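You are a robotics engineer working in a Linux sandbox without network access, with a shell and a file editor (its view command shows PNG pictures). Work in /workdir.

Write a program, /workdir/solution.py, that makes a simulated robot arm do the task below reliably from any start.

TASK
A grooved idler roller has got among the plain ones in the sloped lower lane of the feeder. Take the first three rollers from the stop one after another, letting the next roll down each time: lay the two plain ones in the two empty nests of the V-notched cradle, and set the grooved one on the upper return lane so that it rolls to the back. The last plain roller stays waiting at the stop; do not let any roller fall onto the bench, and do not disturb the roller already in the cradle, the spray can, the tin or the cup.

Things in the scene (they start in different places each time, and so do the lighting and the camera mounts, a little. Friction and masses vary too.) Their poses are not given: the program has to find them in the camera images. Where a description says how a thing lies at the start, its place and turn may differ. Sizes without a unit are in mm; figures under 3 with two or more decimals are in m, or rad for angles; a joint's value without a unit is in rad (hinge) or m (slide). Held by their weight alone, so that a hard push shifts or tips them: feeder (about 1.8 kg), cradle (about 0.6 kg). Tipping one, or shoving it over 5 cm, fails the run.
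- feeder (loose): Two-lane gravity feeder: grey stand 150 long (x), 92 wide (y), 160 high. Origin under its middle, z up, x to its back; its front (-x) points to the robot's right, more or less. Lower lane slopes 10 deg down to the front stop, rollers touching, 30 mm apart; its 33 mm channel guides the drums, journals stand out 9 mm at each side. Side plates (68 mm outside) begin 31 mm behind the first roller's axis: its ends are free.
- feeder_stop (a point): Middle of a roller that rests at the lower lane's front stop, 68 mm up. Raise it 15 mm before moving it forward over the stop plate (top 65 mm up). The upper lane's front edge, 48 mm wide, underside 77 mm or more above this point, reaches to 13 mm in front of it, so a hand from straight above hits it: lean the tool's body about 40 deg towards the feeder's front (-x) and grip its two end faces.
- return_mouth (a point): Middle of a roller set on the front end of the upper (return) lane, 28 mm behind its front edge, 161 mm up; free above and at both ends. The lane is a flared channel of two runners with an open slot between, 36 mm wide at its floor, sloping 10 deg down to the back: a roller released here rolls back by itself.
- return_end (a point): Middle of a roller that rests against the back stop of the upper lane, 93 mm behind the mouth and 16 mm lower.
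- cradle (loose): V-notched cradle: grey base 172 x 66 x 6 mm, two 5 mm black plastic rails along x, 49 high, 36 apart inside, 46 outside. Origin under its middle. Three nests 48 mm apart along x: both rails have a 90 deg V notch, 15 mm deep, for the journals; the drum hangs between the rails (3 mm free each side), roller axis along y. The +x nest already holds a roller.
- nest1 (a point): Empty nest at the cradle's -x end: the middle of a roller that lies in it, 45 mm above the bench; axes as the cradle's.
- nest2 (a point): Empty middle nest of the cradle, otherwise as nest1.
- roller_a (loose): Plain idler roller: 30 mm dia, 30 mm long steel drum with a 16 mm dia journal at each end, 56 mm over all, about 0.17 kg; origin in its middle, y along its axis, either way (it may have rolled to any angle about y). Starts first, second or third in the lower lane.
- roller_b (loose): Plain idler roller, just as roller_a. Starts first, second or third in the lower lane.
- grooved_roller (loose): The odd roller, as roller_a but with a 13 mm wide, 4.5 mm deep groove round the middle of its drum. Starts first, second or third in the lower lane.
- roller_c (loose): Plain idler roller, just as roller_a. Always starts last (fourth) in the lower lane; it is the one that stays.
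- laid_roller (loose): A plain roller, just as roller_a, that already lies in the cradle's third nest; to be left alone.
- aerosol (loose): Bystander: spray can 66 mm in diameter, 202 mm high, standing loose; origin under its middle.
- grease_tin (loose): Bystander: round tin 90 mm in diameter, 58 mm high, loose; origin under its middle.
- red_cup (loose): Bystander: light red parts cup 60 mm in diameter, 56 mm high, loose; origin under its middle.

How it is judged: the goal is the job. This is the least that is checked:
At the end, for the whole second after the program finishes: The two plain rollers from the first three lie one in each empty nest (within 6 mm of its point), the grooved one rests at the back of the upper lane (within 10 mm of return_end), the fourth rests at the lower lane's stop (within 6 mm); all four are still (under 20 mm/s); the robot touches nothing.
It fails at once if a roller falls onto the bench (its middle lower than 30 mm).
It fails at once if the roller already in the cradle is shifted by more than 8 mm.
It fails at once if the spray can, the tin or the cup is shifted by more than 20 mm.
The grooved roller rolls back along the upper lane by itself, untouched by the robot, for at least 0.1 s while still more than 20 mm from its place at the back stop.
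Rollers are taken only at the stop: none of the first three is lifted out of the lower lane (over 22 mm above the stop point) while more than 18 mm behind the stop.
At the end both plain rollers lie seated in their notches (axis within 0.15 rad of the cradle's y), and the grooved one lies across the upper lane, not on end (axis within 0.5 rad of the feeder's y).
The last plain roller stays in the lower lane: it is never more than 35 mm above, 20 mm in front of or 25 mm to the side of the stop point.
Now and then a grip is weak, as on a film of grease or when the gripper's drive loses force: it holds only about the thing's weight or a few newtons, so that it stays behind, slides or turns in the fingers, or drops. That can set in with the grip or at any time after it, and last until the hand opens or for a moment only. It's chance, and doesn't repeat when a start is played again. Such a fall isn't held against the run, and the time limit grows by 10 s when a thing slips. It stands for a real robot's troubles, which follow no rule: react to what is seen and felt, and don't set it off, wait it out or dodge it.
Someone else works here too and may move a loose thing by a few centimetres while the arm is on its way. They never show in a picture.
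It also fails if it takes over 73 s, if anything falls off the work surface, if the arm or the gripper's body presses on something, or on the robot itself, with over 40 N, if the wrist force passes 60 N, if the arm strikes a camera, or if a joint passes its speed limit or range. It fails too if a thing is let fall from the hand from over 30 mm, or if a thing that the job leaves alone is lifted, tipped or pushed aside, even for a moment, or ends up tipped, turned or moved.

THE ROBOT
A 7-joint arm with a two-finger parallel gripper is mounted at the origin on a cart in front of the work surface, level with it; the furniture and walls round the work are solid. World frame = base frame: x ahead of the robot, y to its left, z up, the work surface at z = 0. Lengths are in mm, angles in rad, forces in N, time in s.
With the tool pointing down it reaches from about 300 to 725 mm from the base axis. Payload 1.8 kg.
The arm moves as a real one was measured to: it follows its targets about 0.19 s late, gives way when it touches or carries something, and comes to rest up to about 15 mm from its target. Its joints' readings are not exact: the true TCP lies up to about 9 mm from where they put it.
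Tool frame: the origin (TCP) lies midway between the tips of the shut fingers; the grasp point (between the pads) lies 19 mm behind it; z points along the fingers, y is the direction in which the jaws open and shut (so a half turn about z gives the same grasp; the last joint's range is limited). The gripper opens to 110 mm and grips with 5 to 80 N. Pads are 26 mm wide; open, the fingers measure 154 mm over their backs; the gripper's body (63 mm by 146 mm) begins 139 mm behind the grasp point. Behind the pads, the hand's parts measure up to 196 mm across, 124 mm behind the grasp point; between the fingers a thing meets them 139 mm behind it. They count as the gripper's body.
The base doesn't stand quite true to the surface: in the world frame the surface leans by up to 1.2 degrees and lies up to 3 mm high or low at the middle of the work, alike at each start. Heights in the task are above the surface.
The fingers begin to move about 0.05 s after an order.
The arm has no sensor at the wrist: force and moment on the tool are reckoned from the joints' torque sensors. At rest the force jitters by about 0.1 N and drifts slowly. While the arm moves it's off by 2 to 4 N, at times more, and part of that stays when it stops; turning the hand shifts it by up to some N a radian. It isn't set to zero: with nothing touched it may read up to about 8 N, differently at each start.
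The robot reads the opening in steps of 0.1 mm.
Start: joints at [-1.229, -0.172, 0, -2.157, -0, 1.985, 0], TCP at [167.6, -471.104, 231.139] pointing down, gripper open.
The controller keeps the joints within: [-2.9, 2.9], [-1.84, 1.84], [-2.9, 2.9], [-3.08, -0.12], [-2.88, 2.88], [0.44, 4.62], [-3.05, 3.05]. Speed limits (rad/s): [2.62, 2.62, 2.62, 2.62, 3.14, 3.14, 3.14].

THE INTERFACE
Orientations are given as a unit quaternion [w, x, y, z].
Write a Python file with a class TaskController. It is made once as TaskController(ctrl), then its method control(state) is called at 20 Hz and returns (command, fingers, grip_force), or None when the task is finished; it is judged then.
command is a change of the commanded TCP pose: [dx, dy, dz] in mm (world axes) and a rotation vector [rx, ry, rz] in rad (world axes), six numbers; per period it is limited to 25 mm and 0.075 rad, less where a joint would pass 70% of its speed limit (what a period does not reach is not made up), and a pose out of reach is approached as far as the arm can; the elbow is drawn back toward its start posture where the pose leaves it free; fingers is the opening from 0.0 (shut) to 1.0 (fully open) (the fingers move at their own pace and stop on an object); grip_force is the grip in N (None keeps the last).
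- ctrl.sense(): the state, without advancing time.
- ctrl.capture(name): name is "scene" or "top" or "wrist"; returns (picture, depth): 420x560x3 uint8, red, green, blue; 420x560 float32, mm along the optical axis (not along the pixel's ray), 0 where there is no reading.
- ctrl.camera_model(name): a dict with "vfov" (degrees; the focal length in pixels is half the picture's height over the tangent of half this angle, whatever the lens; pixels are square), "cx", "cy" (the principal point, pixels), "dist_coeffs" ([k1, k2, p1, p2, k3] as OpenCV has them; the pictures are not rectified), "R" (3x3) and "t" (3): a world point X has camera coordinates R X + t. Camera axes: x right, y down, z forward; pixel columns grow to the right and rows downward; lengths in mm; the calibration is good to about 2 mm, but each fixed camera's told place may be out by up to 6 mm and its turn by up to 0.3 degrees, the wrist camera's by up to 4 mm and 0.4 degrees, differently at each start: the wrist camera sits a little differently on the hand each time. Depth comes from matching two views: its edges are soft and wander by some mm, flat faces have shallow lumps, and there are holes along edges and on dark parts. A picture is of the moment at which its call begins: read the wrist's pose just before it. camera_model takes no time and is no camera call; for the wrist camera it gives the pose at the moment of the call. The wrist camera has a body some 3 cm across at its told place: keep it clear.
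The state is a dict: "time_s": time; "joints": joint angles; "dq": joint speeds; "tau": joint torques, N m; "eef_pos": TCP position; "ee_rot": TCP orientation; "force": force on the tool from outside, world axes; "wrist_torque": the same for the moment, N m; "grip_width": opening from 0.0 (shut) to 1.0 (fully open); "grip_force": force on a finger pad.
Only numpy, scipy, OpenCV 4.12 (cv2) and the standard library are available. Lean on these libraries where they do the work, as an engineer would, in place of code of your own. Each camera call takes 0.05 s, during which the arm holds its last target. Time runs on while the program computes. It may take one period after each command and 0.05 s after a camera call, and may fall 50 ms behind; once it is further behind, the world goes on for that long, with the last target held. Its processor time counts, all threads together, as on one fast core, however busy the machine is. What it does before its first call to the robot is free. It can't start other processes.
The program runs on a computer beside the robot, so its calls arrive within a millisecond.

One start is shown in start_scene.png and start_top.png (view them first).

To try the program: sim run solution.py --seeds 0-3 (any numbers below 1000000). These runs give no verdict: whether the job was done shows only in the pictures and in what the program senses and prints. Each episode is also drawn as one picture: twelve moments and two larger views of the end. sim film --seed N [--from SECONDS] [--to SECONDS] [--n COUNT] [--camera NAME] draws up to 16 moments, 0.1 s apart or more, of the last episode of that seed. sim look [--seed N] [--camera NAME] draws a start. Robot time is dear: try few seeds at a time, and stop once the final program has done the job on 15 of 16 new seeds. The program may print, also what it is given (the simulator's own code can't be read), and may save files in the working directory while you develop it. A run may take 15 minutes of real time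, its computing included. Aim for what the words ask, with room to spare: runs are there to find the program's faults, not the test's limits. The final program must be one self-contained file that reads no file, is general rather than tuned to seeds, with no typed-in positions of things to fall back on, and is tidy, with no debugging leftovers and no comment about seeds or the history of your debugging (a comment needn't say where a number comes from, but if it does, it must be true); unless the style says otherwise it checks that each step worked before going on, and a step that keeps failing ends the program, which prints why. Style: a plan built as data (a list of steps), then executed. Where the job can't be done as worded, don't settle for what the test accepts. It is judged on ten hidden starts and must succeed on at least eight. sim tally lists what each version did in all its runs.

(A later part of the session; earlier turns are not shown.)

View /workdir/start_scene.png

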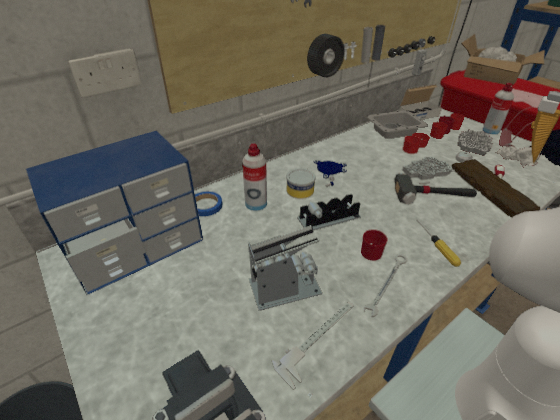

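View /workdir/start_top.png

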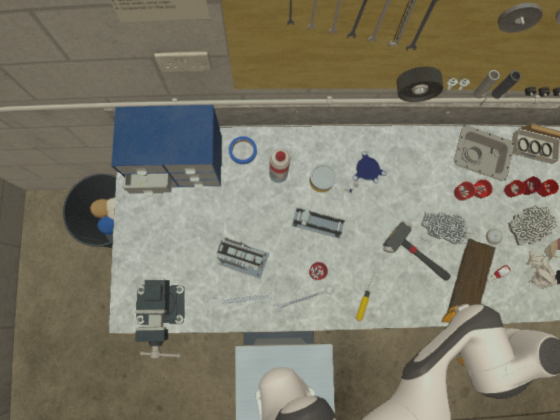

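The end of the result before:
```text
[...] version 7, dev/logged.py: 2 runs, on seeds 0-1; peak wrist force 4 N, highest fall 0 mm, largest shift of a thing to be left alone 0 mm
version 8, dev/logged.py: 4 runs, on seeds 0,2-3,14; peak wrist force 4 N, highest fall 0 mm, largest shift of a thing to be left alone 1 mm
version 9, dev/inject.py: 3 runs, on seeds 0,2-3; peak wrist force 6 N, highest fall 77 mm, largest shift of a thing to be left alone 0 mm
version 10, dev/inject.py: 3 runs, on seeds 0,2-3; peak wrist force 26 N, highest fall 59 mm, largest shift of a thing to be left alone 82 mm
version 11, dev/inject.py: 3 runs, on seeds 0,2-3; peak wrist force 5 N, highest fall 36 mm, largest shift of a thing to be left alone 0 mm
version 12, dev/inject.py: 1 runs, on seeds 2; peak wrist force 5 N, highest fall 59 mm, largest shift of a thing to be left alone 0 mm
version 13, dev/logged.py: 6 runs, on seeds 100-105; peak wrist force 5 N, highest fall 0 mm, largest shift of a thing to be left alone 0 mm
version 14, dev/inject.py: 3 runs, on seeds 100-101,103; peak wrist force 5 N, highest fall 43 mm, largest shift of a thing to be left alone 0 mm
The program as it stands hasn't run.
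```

```bash
cd /workdir && awk 'length>120{print FILENAME": "FNR": "length}' solution.py; python3 -m pyflakes solution.py 2>&1 | head; time sim run solution.py --seeds 200-203
```

```text
seed 200: ran (43.51 s, 0.11 s of it while the program computed)
  peaks (forces smoothed over 0.04 s; joint_speed as a share of its limit): {'wrist_N': 5.0, 'joint_speed': 0.53}
  printed:
    Done: two plain rollers are in the cradle and the grooved one is on the return lane.
seed 201: ran (47.26 s, 0.11 s of it while the program computed)
  peaks (forces smoothed over 0.04 s; joint_speed as a share of its limit): {'wrist_N': 4.65, 'joint_speed': 0.34}
  printed:
    Done: two plain rollers are in the cradle and the grooved one is on the return lane.
seed 202: ran (46.18 s, 0.12 s of it while the program computed)
  peaks (forces smoothed over 0.04 s; joint_speed as a share of its limit): {'wrist_N': 3.68, 'joint_speed': 0.26}
  printed:
    Done: two plain rollers are in the cradle and the grooved one is on the return lane.
seed 203: ran (47.55 s, 0.1 s of it while the program computed)
  peaks (forces smoothed over 0.04 s; joint_speed as a share of its limit): {'wrist_N': 3.92, 'joint_speed': 0.57}
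  printed:
    8.3 s, grip_at_stop 1: poor grip: 54.0 mm wide, 7 N
    Done: two plain rollers are in the cradle and the grooved one is on the return lane.
seed 200 drawn, picture: /workdir/pics/film_51_200.png
seed 201 drawn, picture: /workdir/pics/film_51_201.png
seed 202 drawn, picture: /workdir/pics/film_51_202.png
seed 203 drawn, picture: /workdir/pics/film_51_203.png
4 run

real	4m27.288s
user	0m0.090s
sys	0m0.028s
```

View /workdir/pics/film_51_200.png

View /workdir/pics/film_51_201.png

View /workdir/pics/film_51_202.png

View /workdir/pics/film_51_203.png

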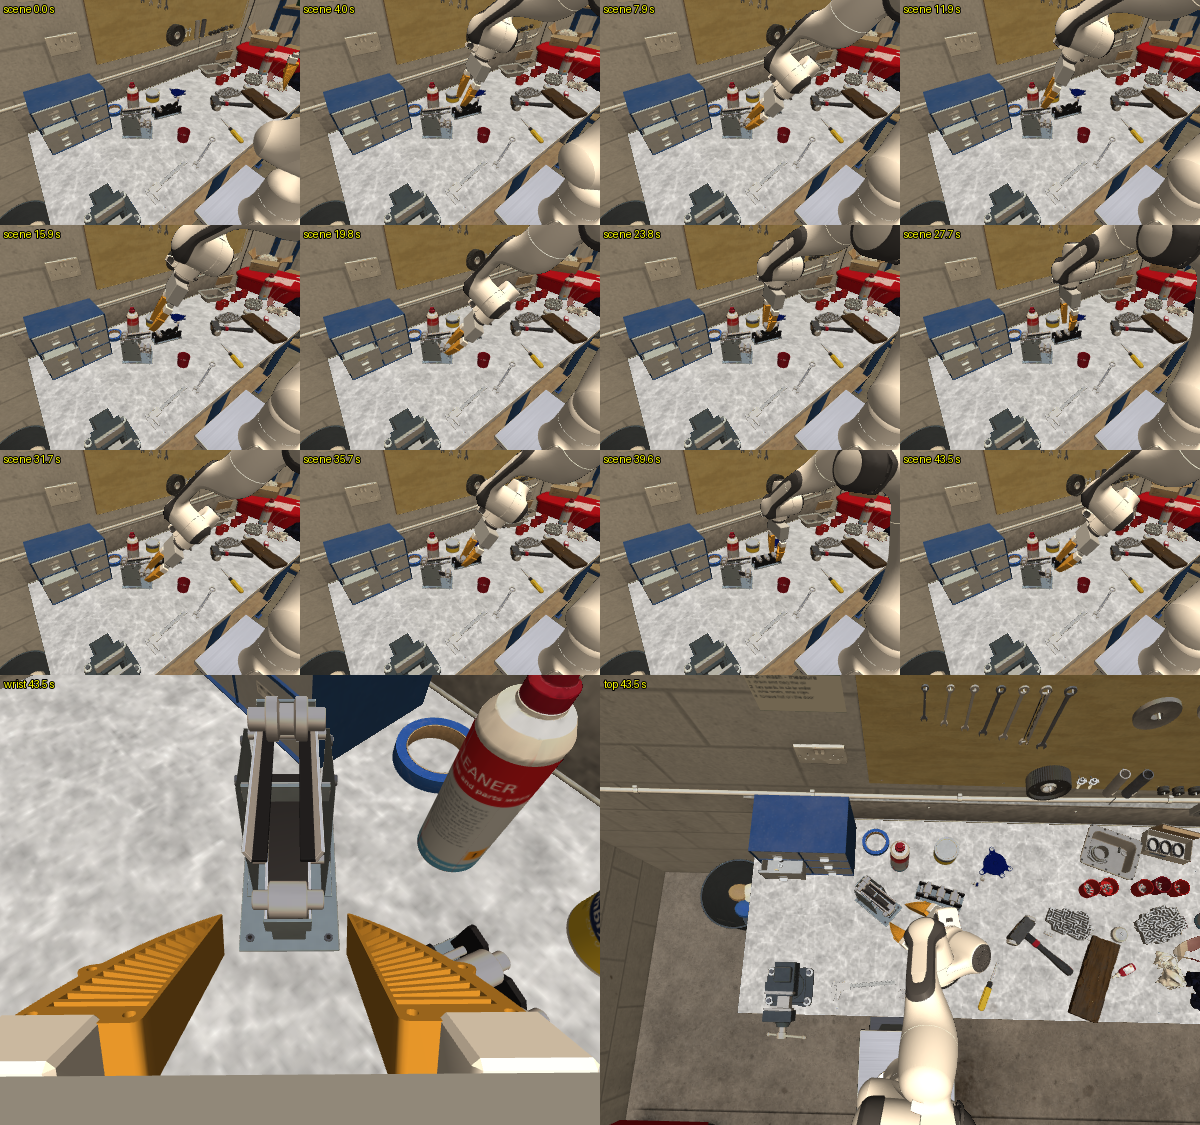

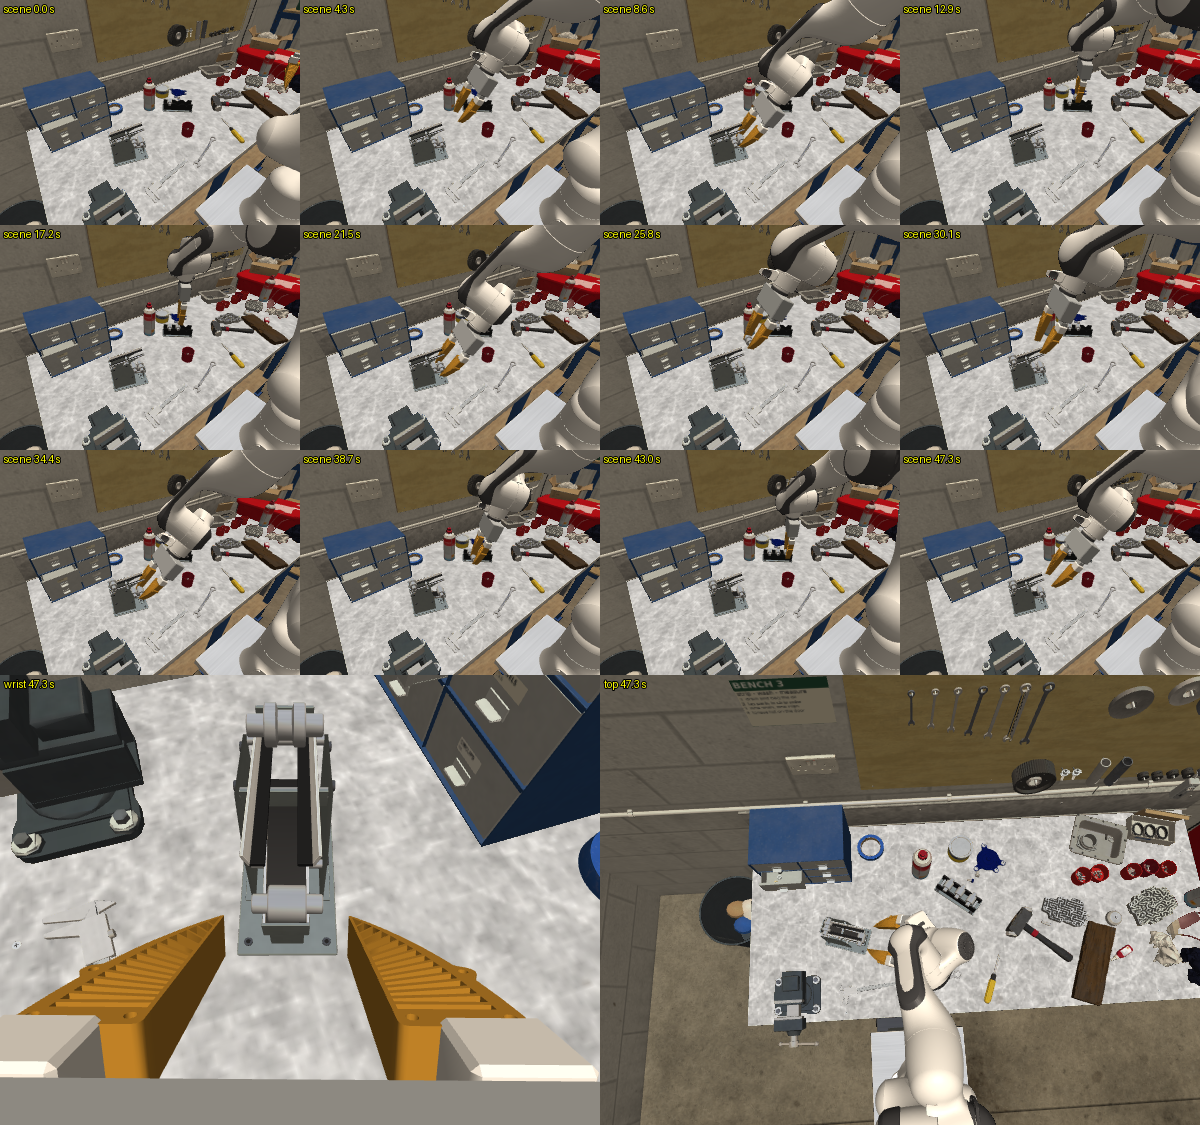

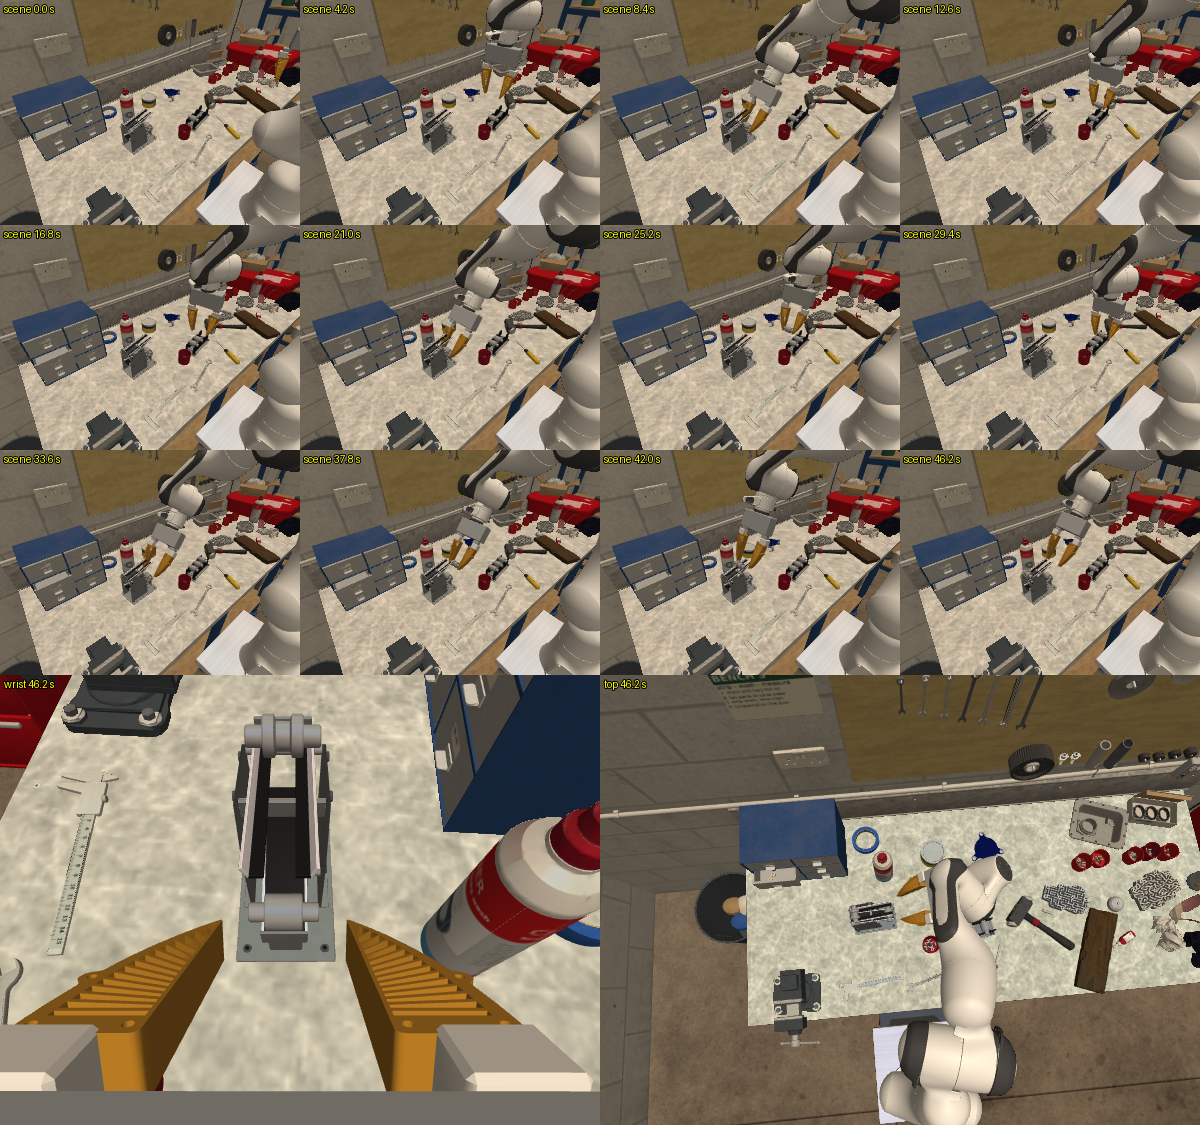

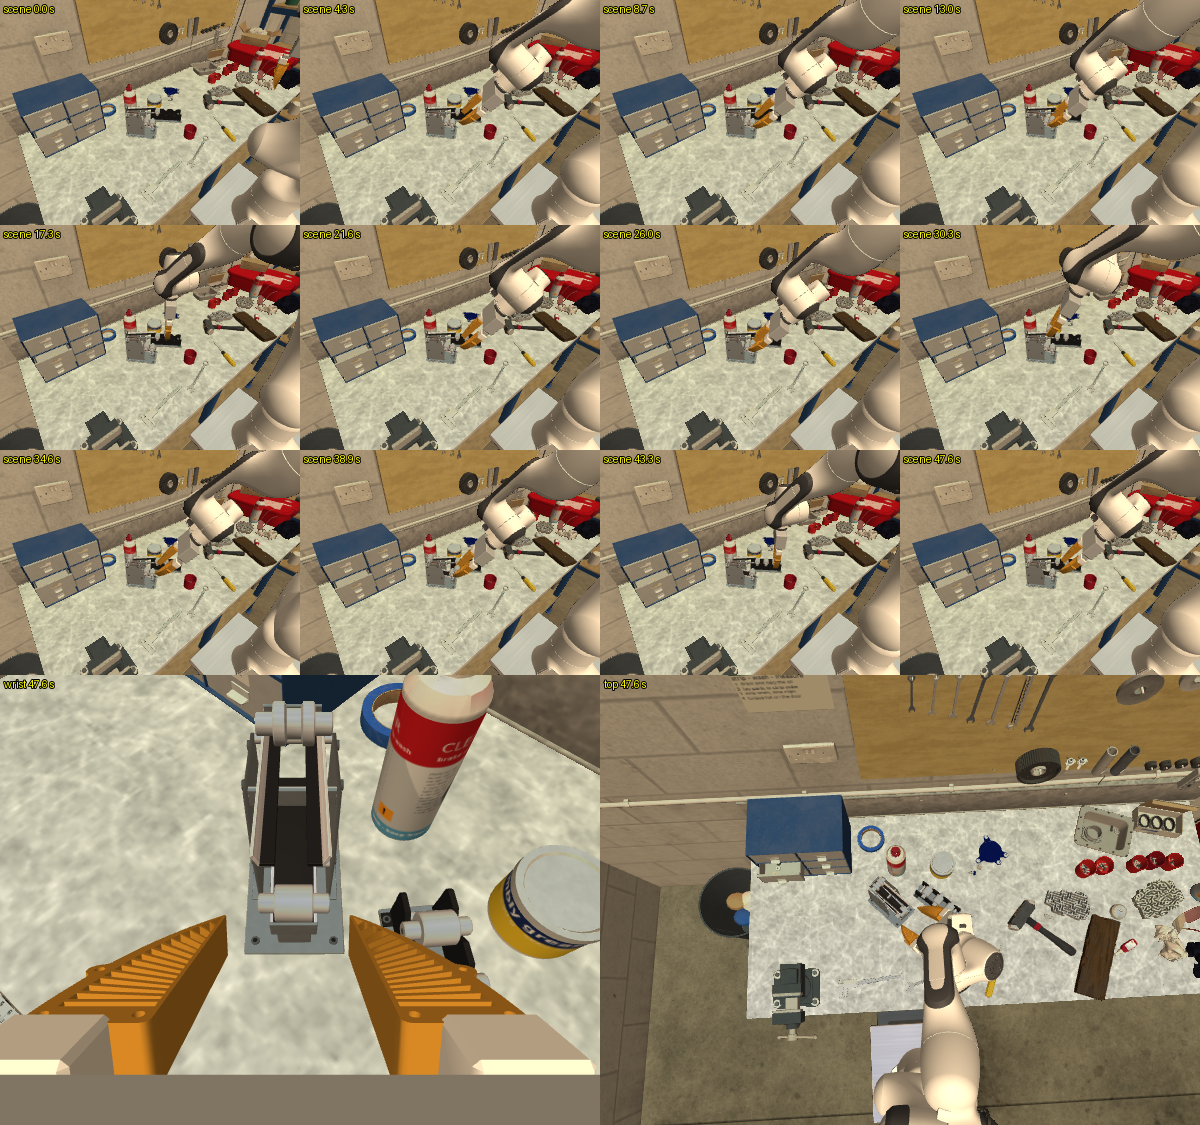

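```bash
cd /workdir && sim run solution.py --seeds 204-209
```

```text
seed 204: ran (46.4 s, 0.1 s of it while the program computed)
  peaks (forces smoothed over 0.04 s; joint_speed as a share of its limit): {'wrist_N': 3.17, 'joint_speed': 0.3}
  printed:
    Done: two plain rollers are in the cradle and the grooved one is on the return lane.
seed 205: ran (44.25 s, 0.1 s of it while the program computed)
  peaks (forces smoothed over 0.04 s; joint_speed as a share of its limit): {'wrist_N': 3.66, 'joint_speed': 0.31}
  printed:
    Done: two plain rollers are in the cradle and the grooved one is on the return lane.
seed 206: ran (45.11 s, 0.11 s of it while the program computed)
  peaks (forces smoothed over 0.04 s; joint_speed as a share of its limit): {'wrist_N': 4.53, 'joint_speed': 0.37}
  printed:
    Done: two plain rollers are in the cradle and the grooved one is on the return lane.
seed 207: ran (49.45 s, 0.1 s of it while the program computed)
  peaks (forces smoothed over 0.04 s; joint_speed as a share of its limit): {'wrist_N': 3.24, 'joint_speed': 0.3}
  printed:
    33.8 s, grip_at_stop 3: poor grip: 53.9 mm wide, 8 N
    Done: two plain rollers are in the cradle and the grooved one is on the return lane.
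seed 208: ran (49.28 s, 0.07 s of it while the program computed)
  peaks (forces smoothed over 0.04 s; joint_speed as a share of its limit): {'wrist_N': 3.74, 'joint_speed': 0.32}
  printed:
    Done: two plain rollers are in the cradle and the grooved one is on the return lane.
seed 209: ran (47.12 s, 0.12 s of it while the program computed)
  peaks (forces smoothed over 0.04 s; joint_speed as a share of its limit): {'wrist_N': 3.3, 'joint_speed': 0.31}
  printed:
    Done: two plain rollers are in the cradle and the grooved one is on the return lane.
seed 204 drawn, picture: /workdir/pics/film_57_204.png
seed 205 drawn, picture: /workdir/pics/film_57_205.png
seed 206 drawn, picture: /workdir/pics/film_57_206.png
seed 207 drawn, picture: /workdir/pics/film_57_207.png
seed 208 drawn, picture: /workdir/pics/film_57_208.png
seed 209 drawn, picture: /workdir/pics/film_57_209.png
6 run
```

```bash
cd /workdir && cat > dev/ends.py <<'E'
import sys,cv2,numpy as np
rows=[]
for f in sys.argv[1:]:
    im=cv2.imread(f); w=im[675:,:600]; t=im[675:,600:][130:355,180:480]
    r=np.hstack([cv2.resize(w,(400,300)),cv2.resize(t,(400,300),interpolation=cv2.INTER_CUBIC)])
    cv2.putText(r,f.split('_')[-1][:-4],(5,290),0,0.8,(0,255,255),2); rows.append(r)
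if len(rows)%2: rows.append(rows[0]*0)
cv2.imwrite('pics/ends.png',np.vstack([np.hstack(rows[i:i+2]) for i in range(0,len(rows),2)]))
E
python3 dev/ends.py pics/film_57_20[4-9].png; sim tally | tail -3
```

View /workdir/pics/ends.png

```text
version 13, dev/logged.py: 6 runs, on seeds 100-105; peak wrist force 5 N, highest fall 0 mm, largest shift of a thing to be left alone 0 mm
version 14, dev/inject.py: 3 runs, on seeds 100-101,103; peak wrist force 5 N, highest fall 43 mm, largest shift of a thing to be left alone 0 mm
version 15, solution.py as it stands: 10 runs, on seeds 200-209; peak wrist force 5 N, highest fall 0 mm, largest shift of a thing to be left alone 0 mm
```

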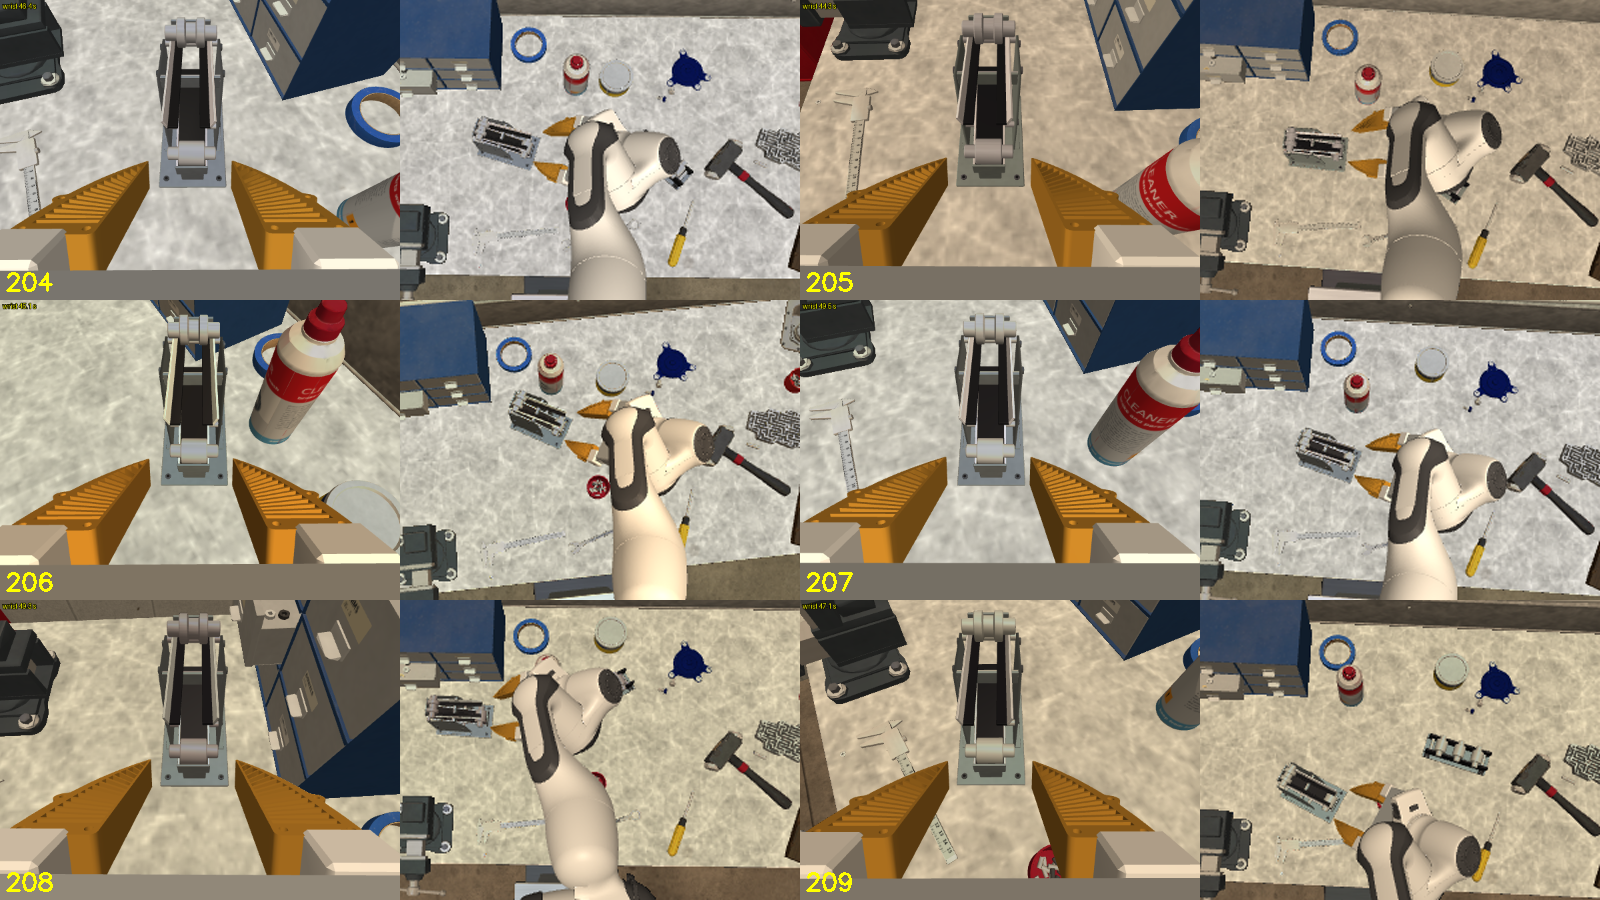

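```bash
cd /workdir && sim run solution.py --seeds 210-215; sim tally | tail -1
```

```text
seed 210: ran (44.93 s, 0.08 s of it while the program computed)
  peaks (forces smoothed over 0.04 s; joint_speed as a share of its limit): {'wrist_N': 3.66, 'joint_speed': 0.22}
  printed:
    Done: two plain rollers are in the cradle and the grooved one is on the return lane.
seed 211: ran (44.52 s, 0.07 s of it while the program computed)
  peaks (forces smoothed over 0.04 s; joint_speed as a share of its limit): {'wrist_N': 3.81, 'joint_speed': 0.33}
  printed:
    Done: two plain rollers are in the cradle and the grooved one is on the return lane.
seed 212: ran (46.35 s, 0.2 s of it while the program computed)
  peaks (forces smoothed over 0.04 s; joint_speed as a share of its limit): {'wrist_N': 3.91, 'joint_speed': 0.41}
  printed:
    Done: two plain rollers are in the cradle and the grooved one is on the return lane.
seed 213: ran (54.48 s, 0.12 s of it while the program computed)
  peaks (forces smoothed over 0.04 s; joint_speed as a share of its limit): {'wrist_N': 3.23, 'joint_speed': 0.28}
  printed:
    36.5 s, lift 3: the grip is weak, so the roller was put back
    Done: two plain rollers are in the cradle and the grooved one is on the return lane.
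seed 214: ran (49.13 s, 0.17 s of it while the program computed)
  peaks (forces smoothed over 0.04 s; joint_speed as a share of its limit): {'wrist_N': 3.65, 'joint_speed': 0.4}
  printed:
    Done: two plain rollers are in the cradle and the grooved one is on the return lane.
seed 215: ran (47.36 s, 0.16 s of it while the program computed)
  peaks (forces smoothed over 0.04 s; joint_speed as a share of its limit): {'wrist_N': 3.85, 'joint_speed': 0.29}
  printed:
    Done: two plain rollers are in the cradle and the grooved one is on the return lane.
seed 210 drawn, picture: /workdir/pics/film_63_210.png
seed 211 drawn, picture: /workdir/pics/film_63_211.png
seed 212 drawn, picture: /workdir/pics/film_63_212.png
seed 213 drawn, picture: /workdir/pics/film_63_213.png
seed 214 drawn, picture: /workdir/pics/film_63_214.png
seed 215 drawn, picture: /workdir/pics/film_63_215.png
6 run
version 15, solution.py as it stands: 16 runs, on seeds 200-215; peak wrist force 5 N, highest fall 0 mm, largest shift of a thing to be left alone 0 mm
```

```bash
cd /workdir && python3 dev/ends.py pics/film_63_21[0-5].png; sim film --seed 213 --from 33 --to 44 --n 12 --camera wrist; sim film --seed 204 --from 40 --to 45 --n 4 --camera wrist
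```

View /workdir/pics/ends.png

```text
picture: /workdir/pics/part_3_213.png
picture: /workdir/pics/part_4_204.png
```

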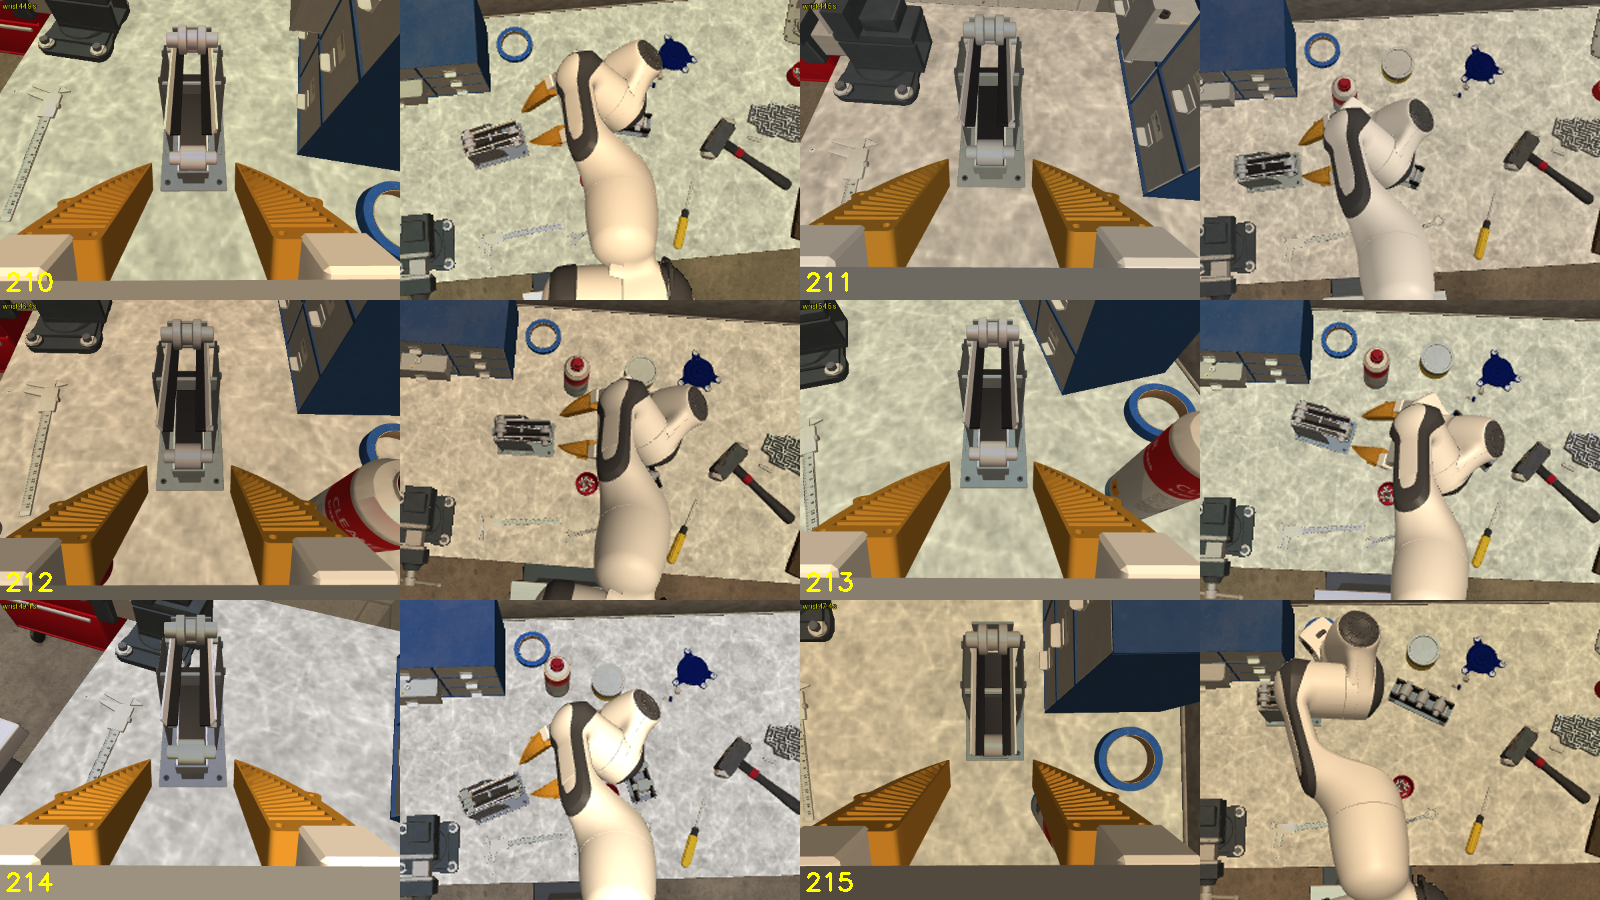

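View /workdir/pics/part_3_213.png

View /workdir/pics/part_4_204.png

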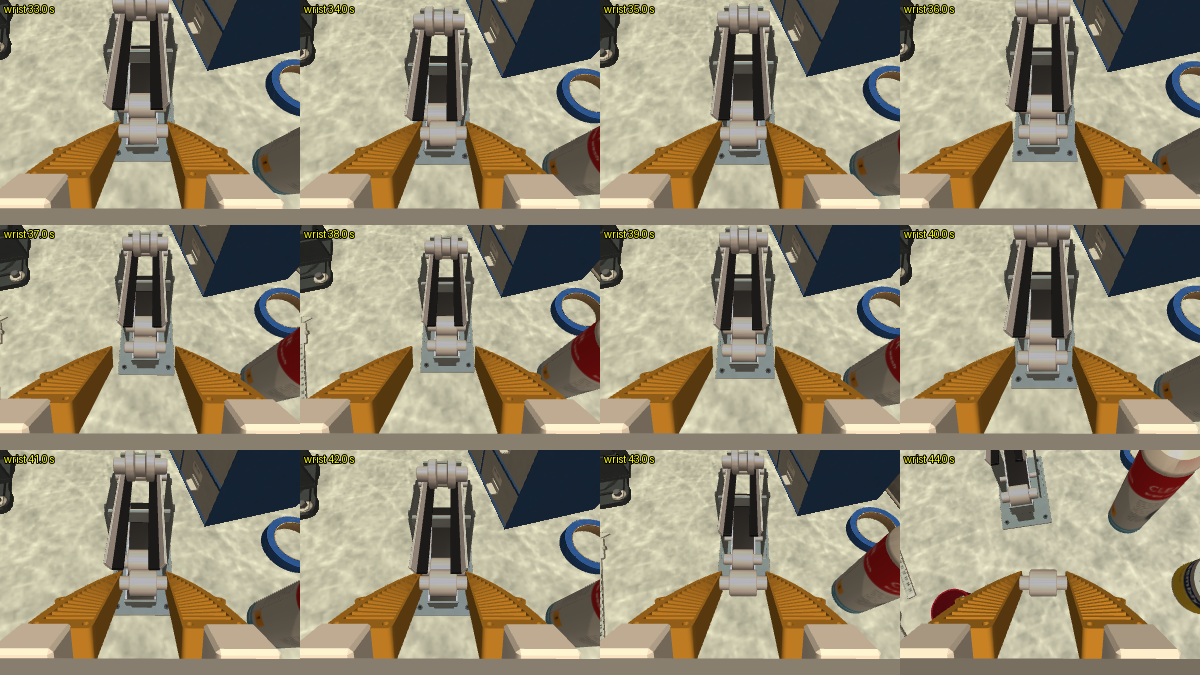

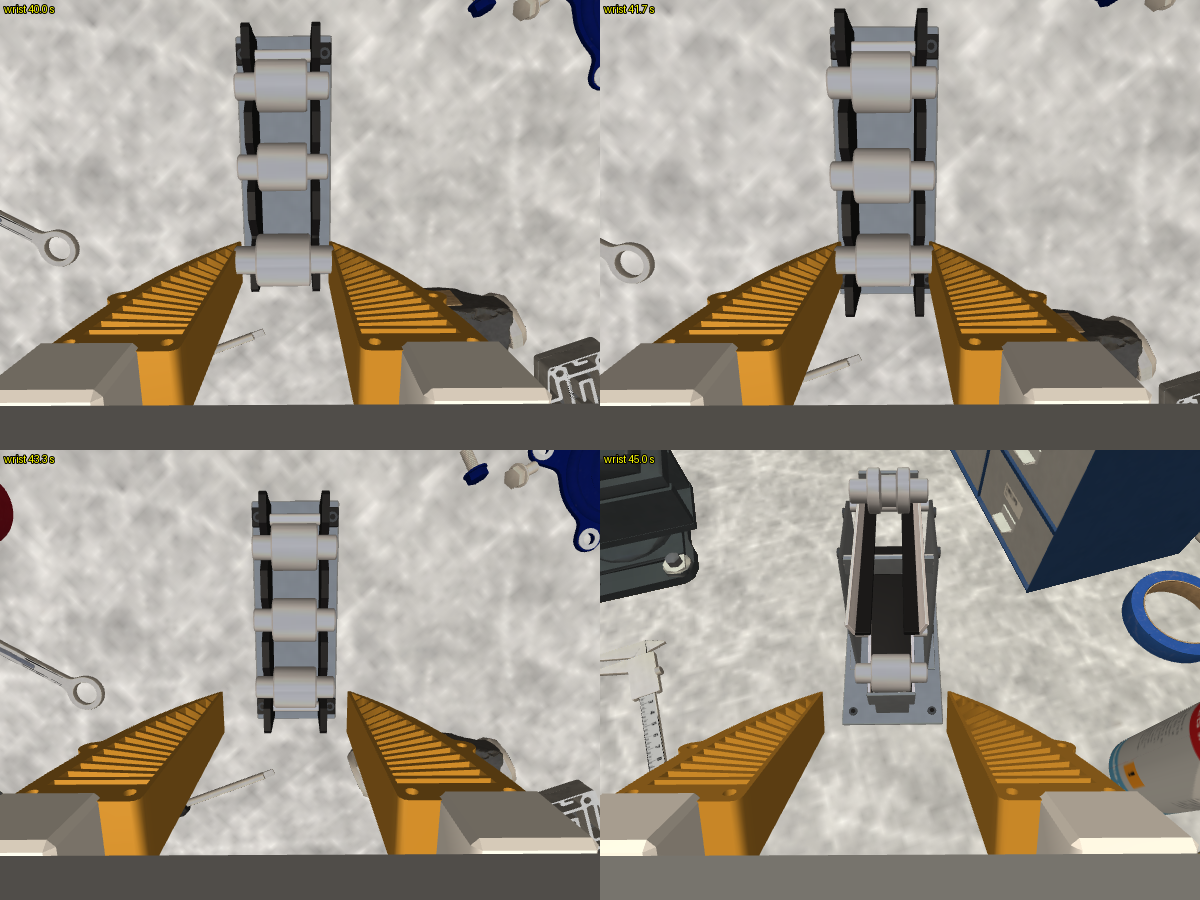

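```bash
cd /workdir && fs=""; for p in 202:46.18 203:47.55 205:44.25 206:45.11 207:49.45 208:49.28 210:44.93 211:44.52 212:46.35 213:54.48 214:49.13; do s=${p%:*}; T=${p#*:}; a=$(python3 -c "print(round($T-18,1))"); b=$(python3 -c "print(round($T-2.6,1))"); f=$(sim film --seed $s --from $a --to $b --n 12 --camera wrist | sed 's/picture: //'); fs="$fs $f"; done; echo $fs; python3 - $fs <<'E'
import sys,cv2,numpy as np
rows=[]
for f in sys.argv[1:]:
    im=cv2.imread(f); c=lambda i: im[(i//4)*225:(i//4)*225+170,(i%4)*300+85:(i%4)*300+215]
    r=np.hstack([c(i) for i in (0,1,2,3,10,11)]); r=np.ascontiguousarray(r)
    cv2.putText(r,f.split('_')[-1][:-4],(5,160),0,0.7,(0,0,255),2); rows.append(r)
rows.append(rows[0]*0)
cv2.imwrite('pics/ends.png',np.vstack([np.hstack(rows[i:i+2]) for i in range(0,12,2)]))
E
```

View /workdir/pics/ends.png

```text
/workdir/pics/part_5_202.png /workdir/pics/part_6_203.png /workdir/pics/part_7_205.png /workdir/pics/part_8_206.png /workdir/pics/part_9_207.png /workdir/pics/part_10_208.png /workdir/pics/part_11_210.png /workdir/pics/part_12_211.png /workdir/pics/part_13_212.png /workdir/pics/part_14_213.png /workdir/pics/part_15_214.png
```

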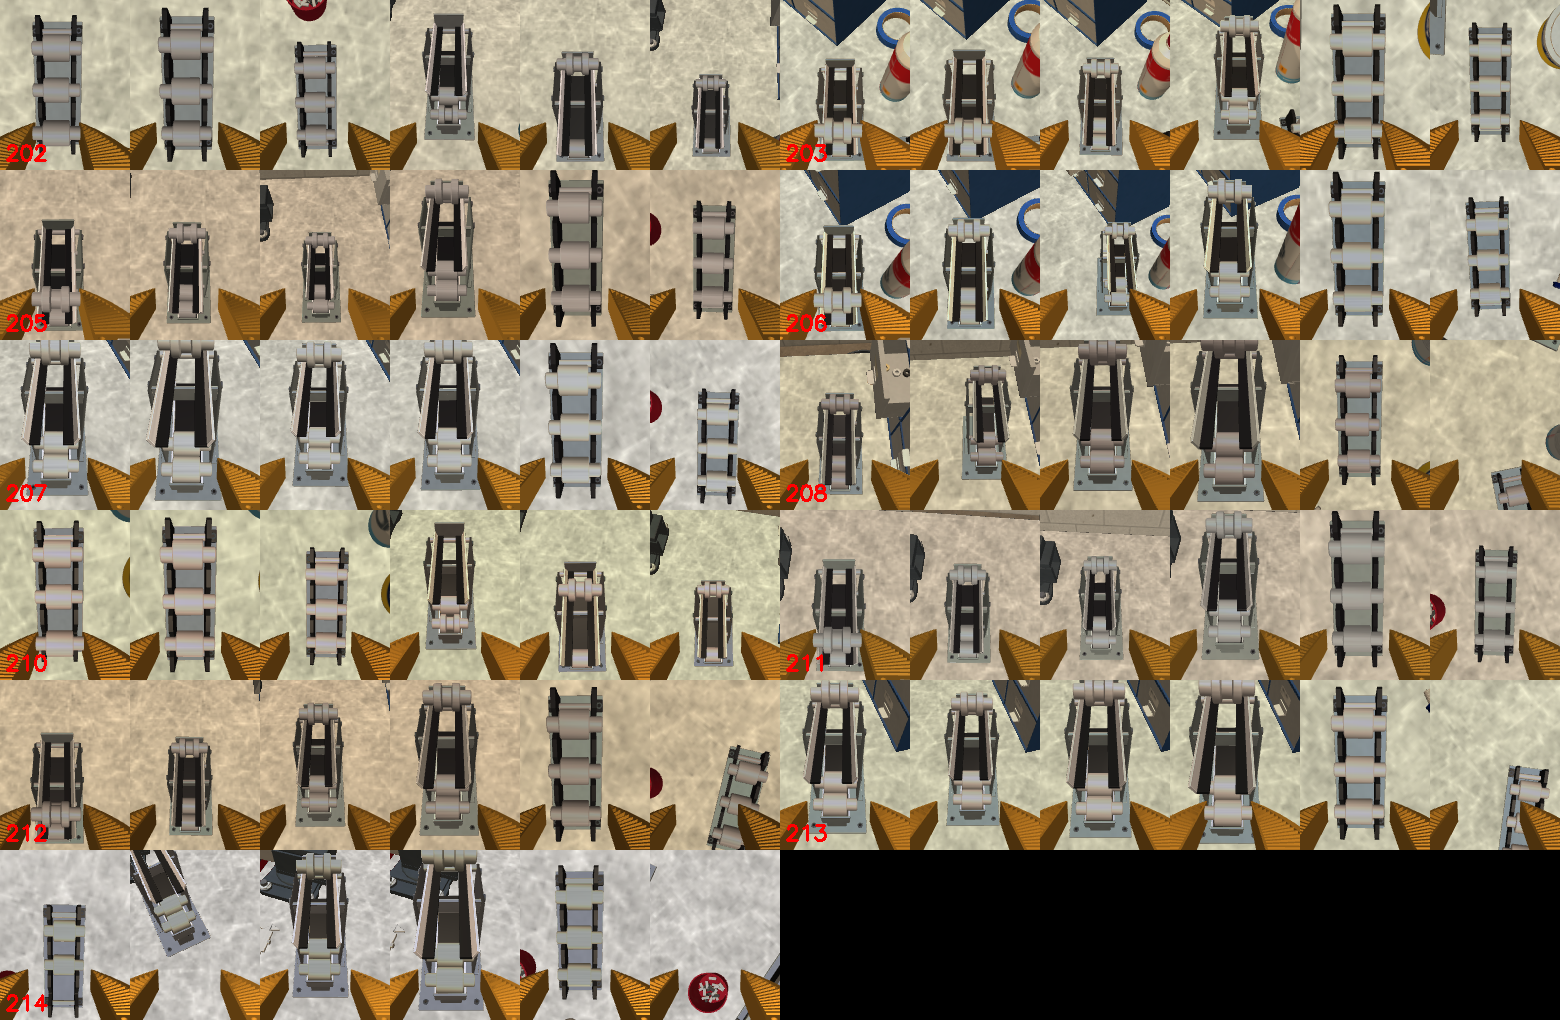

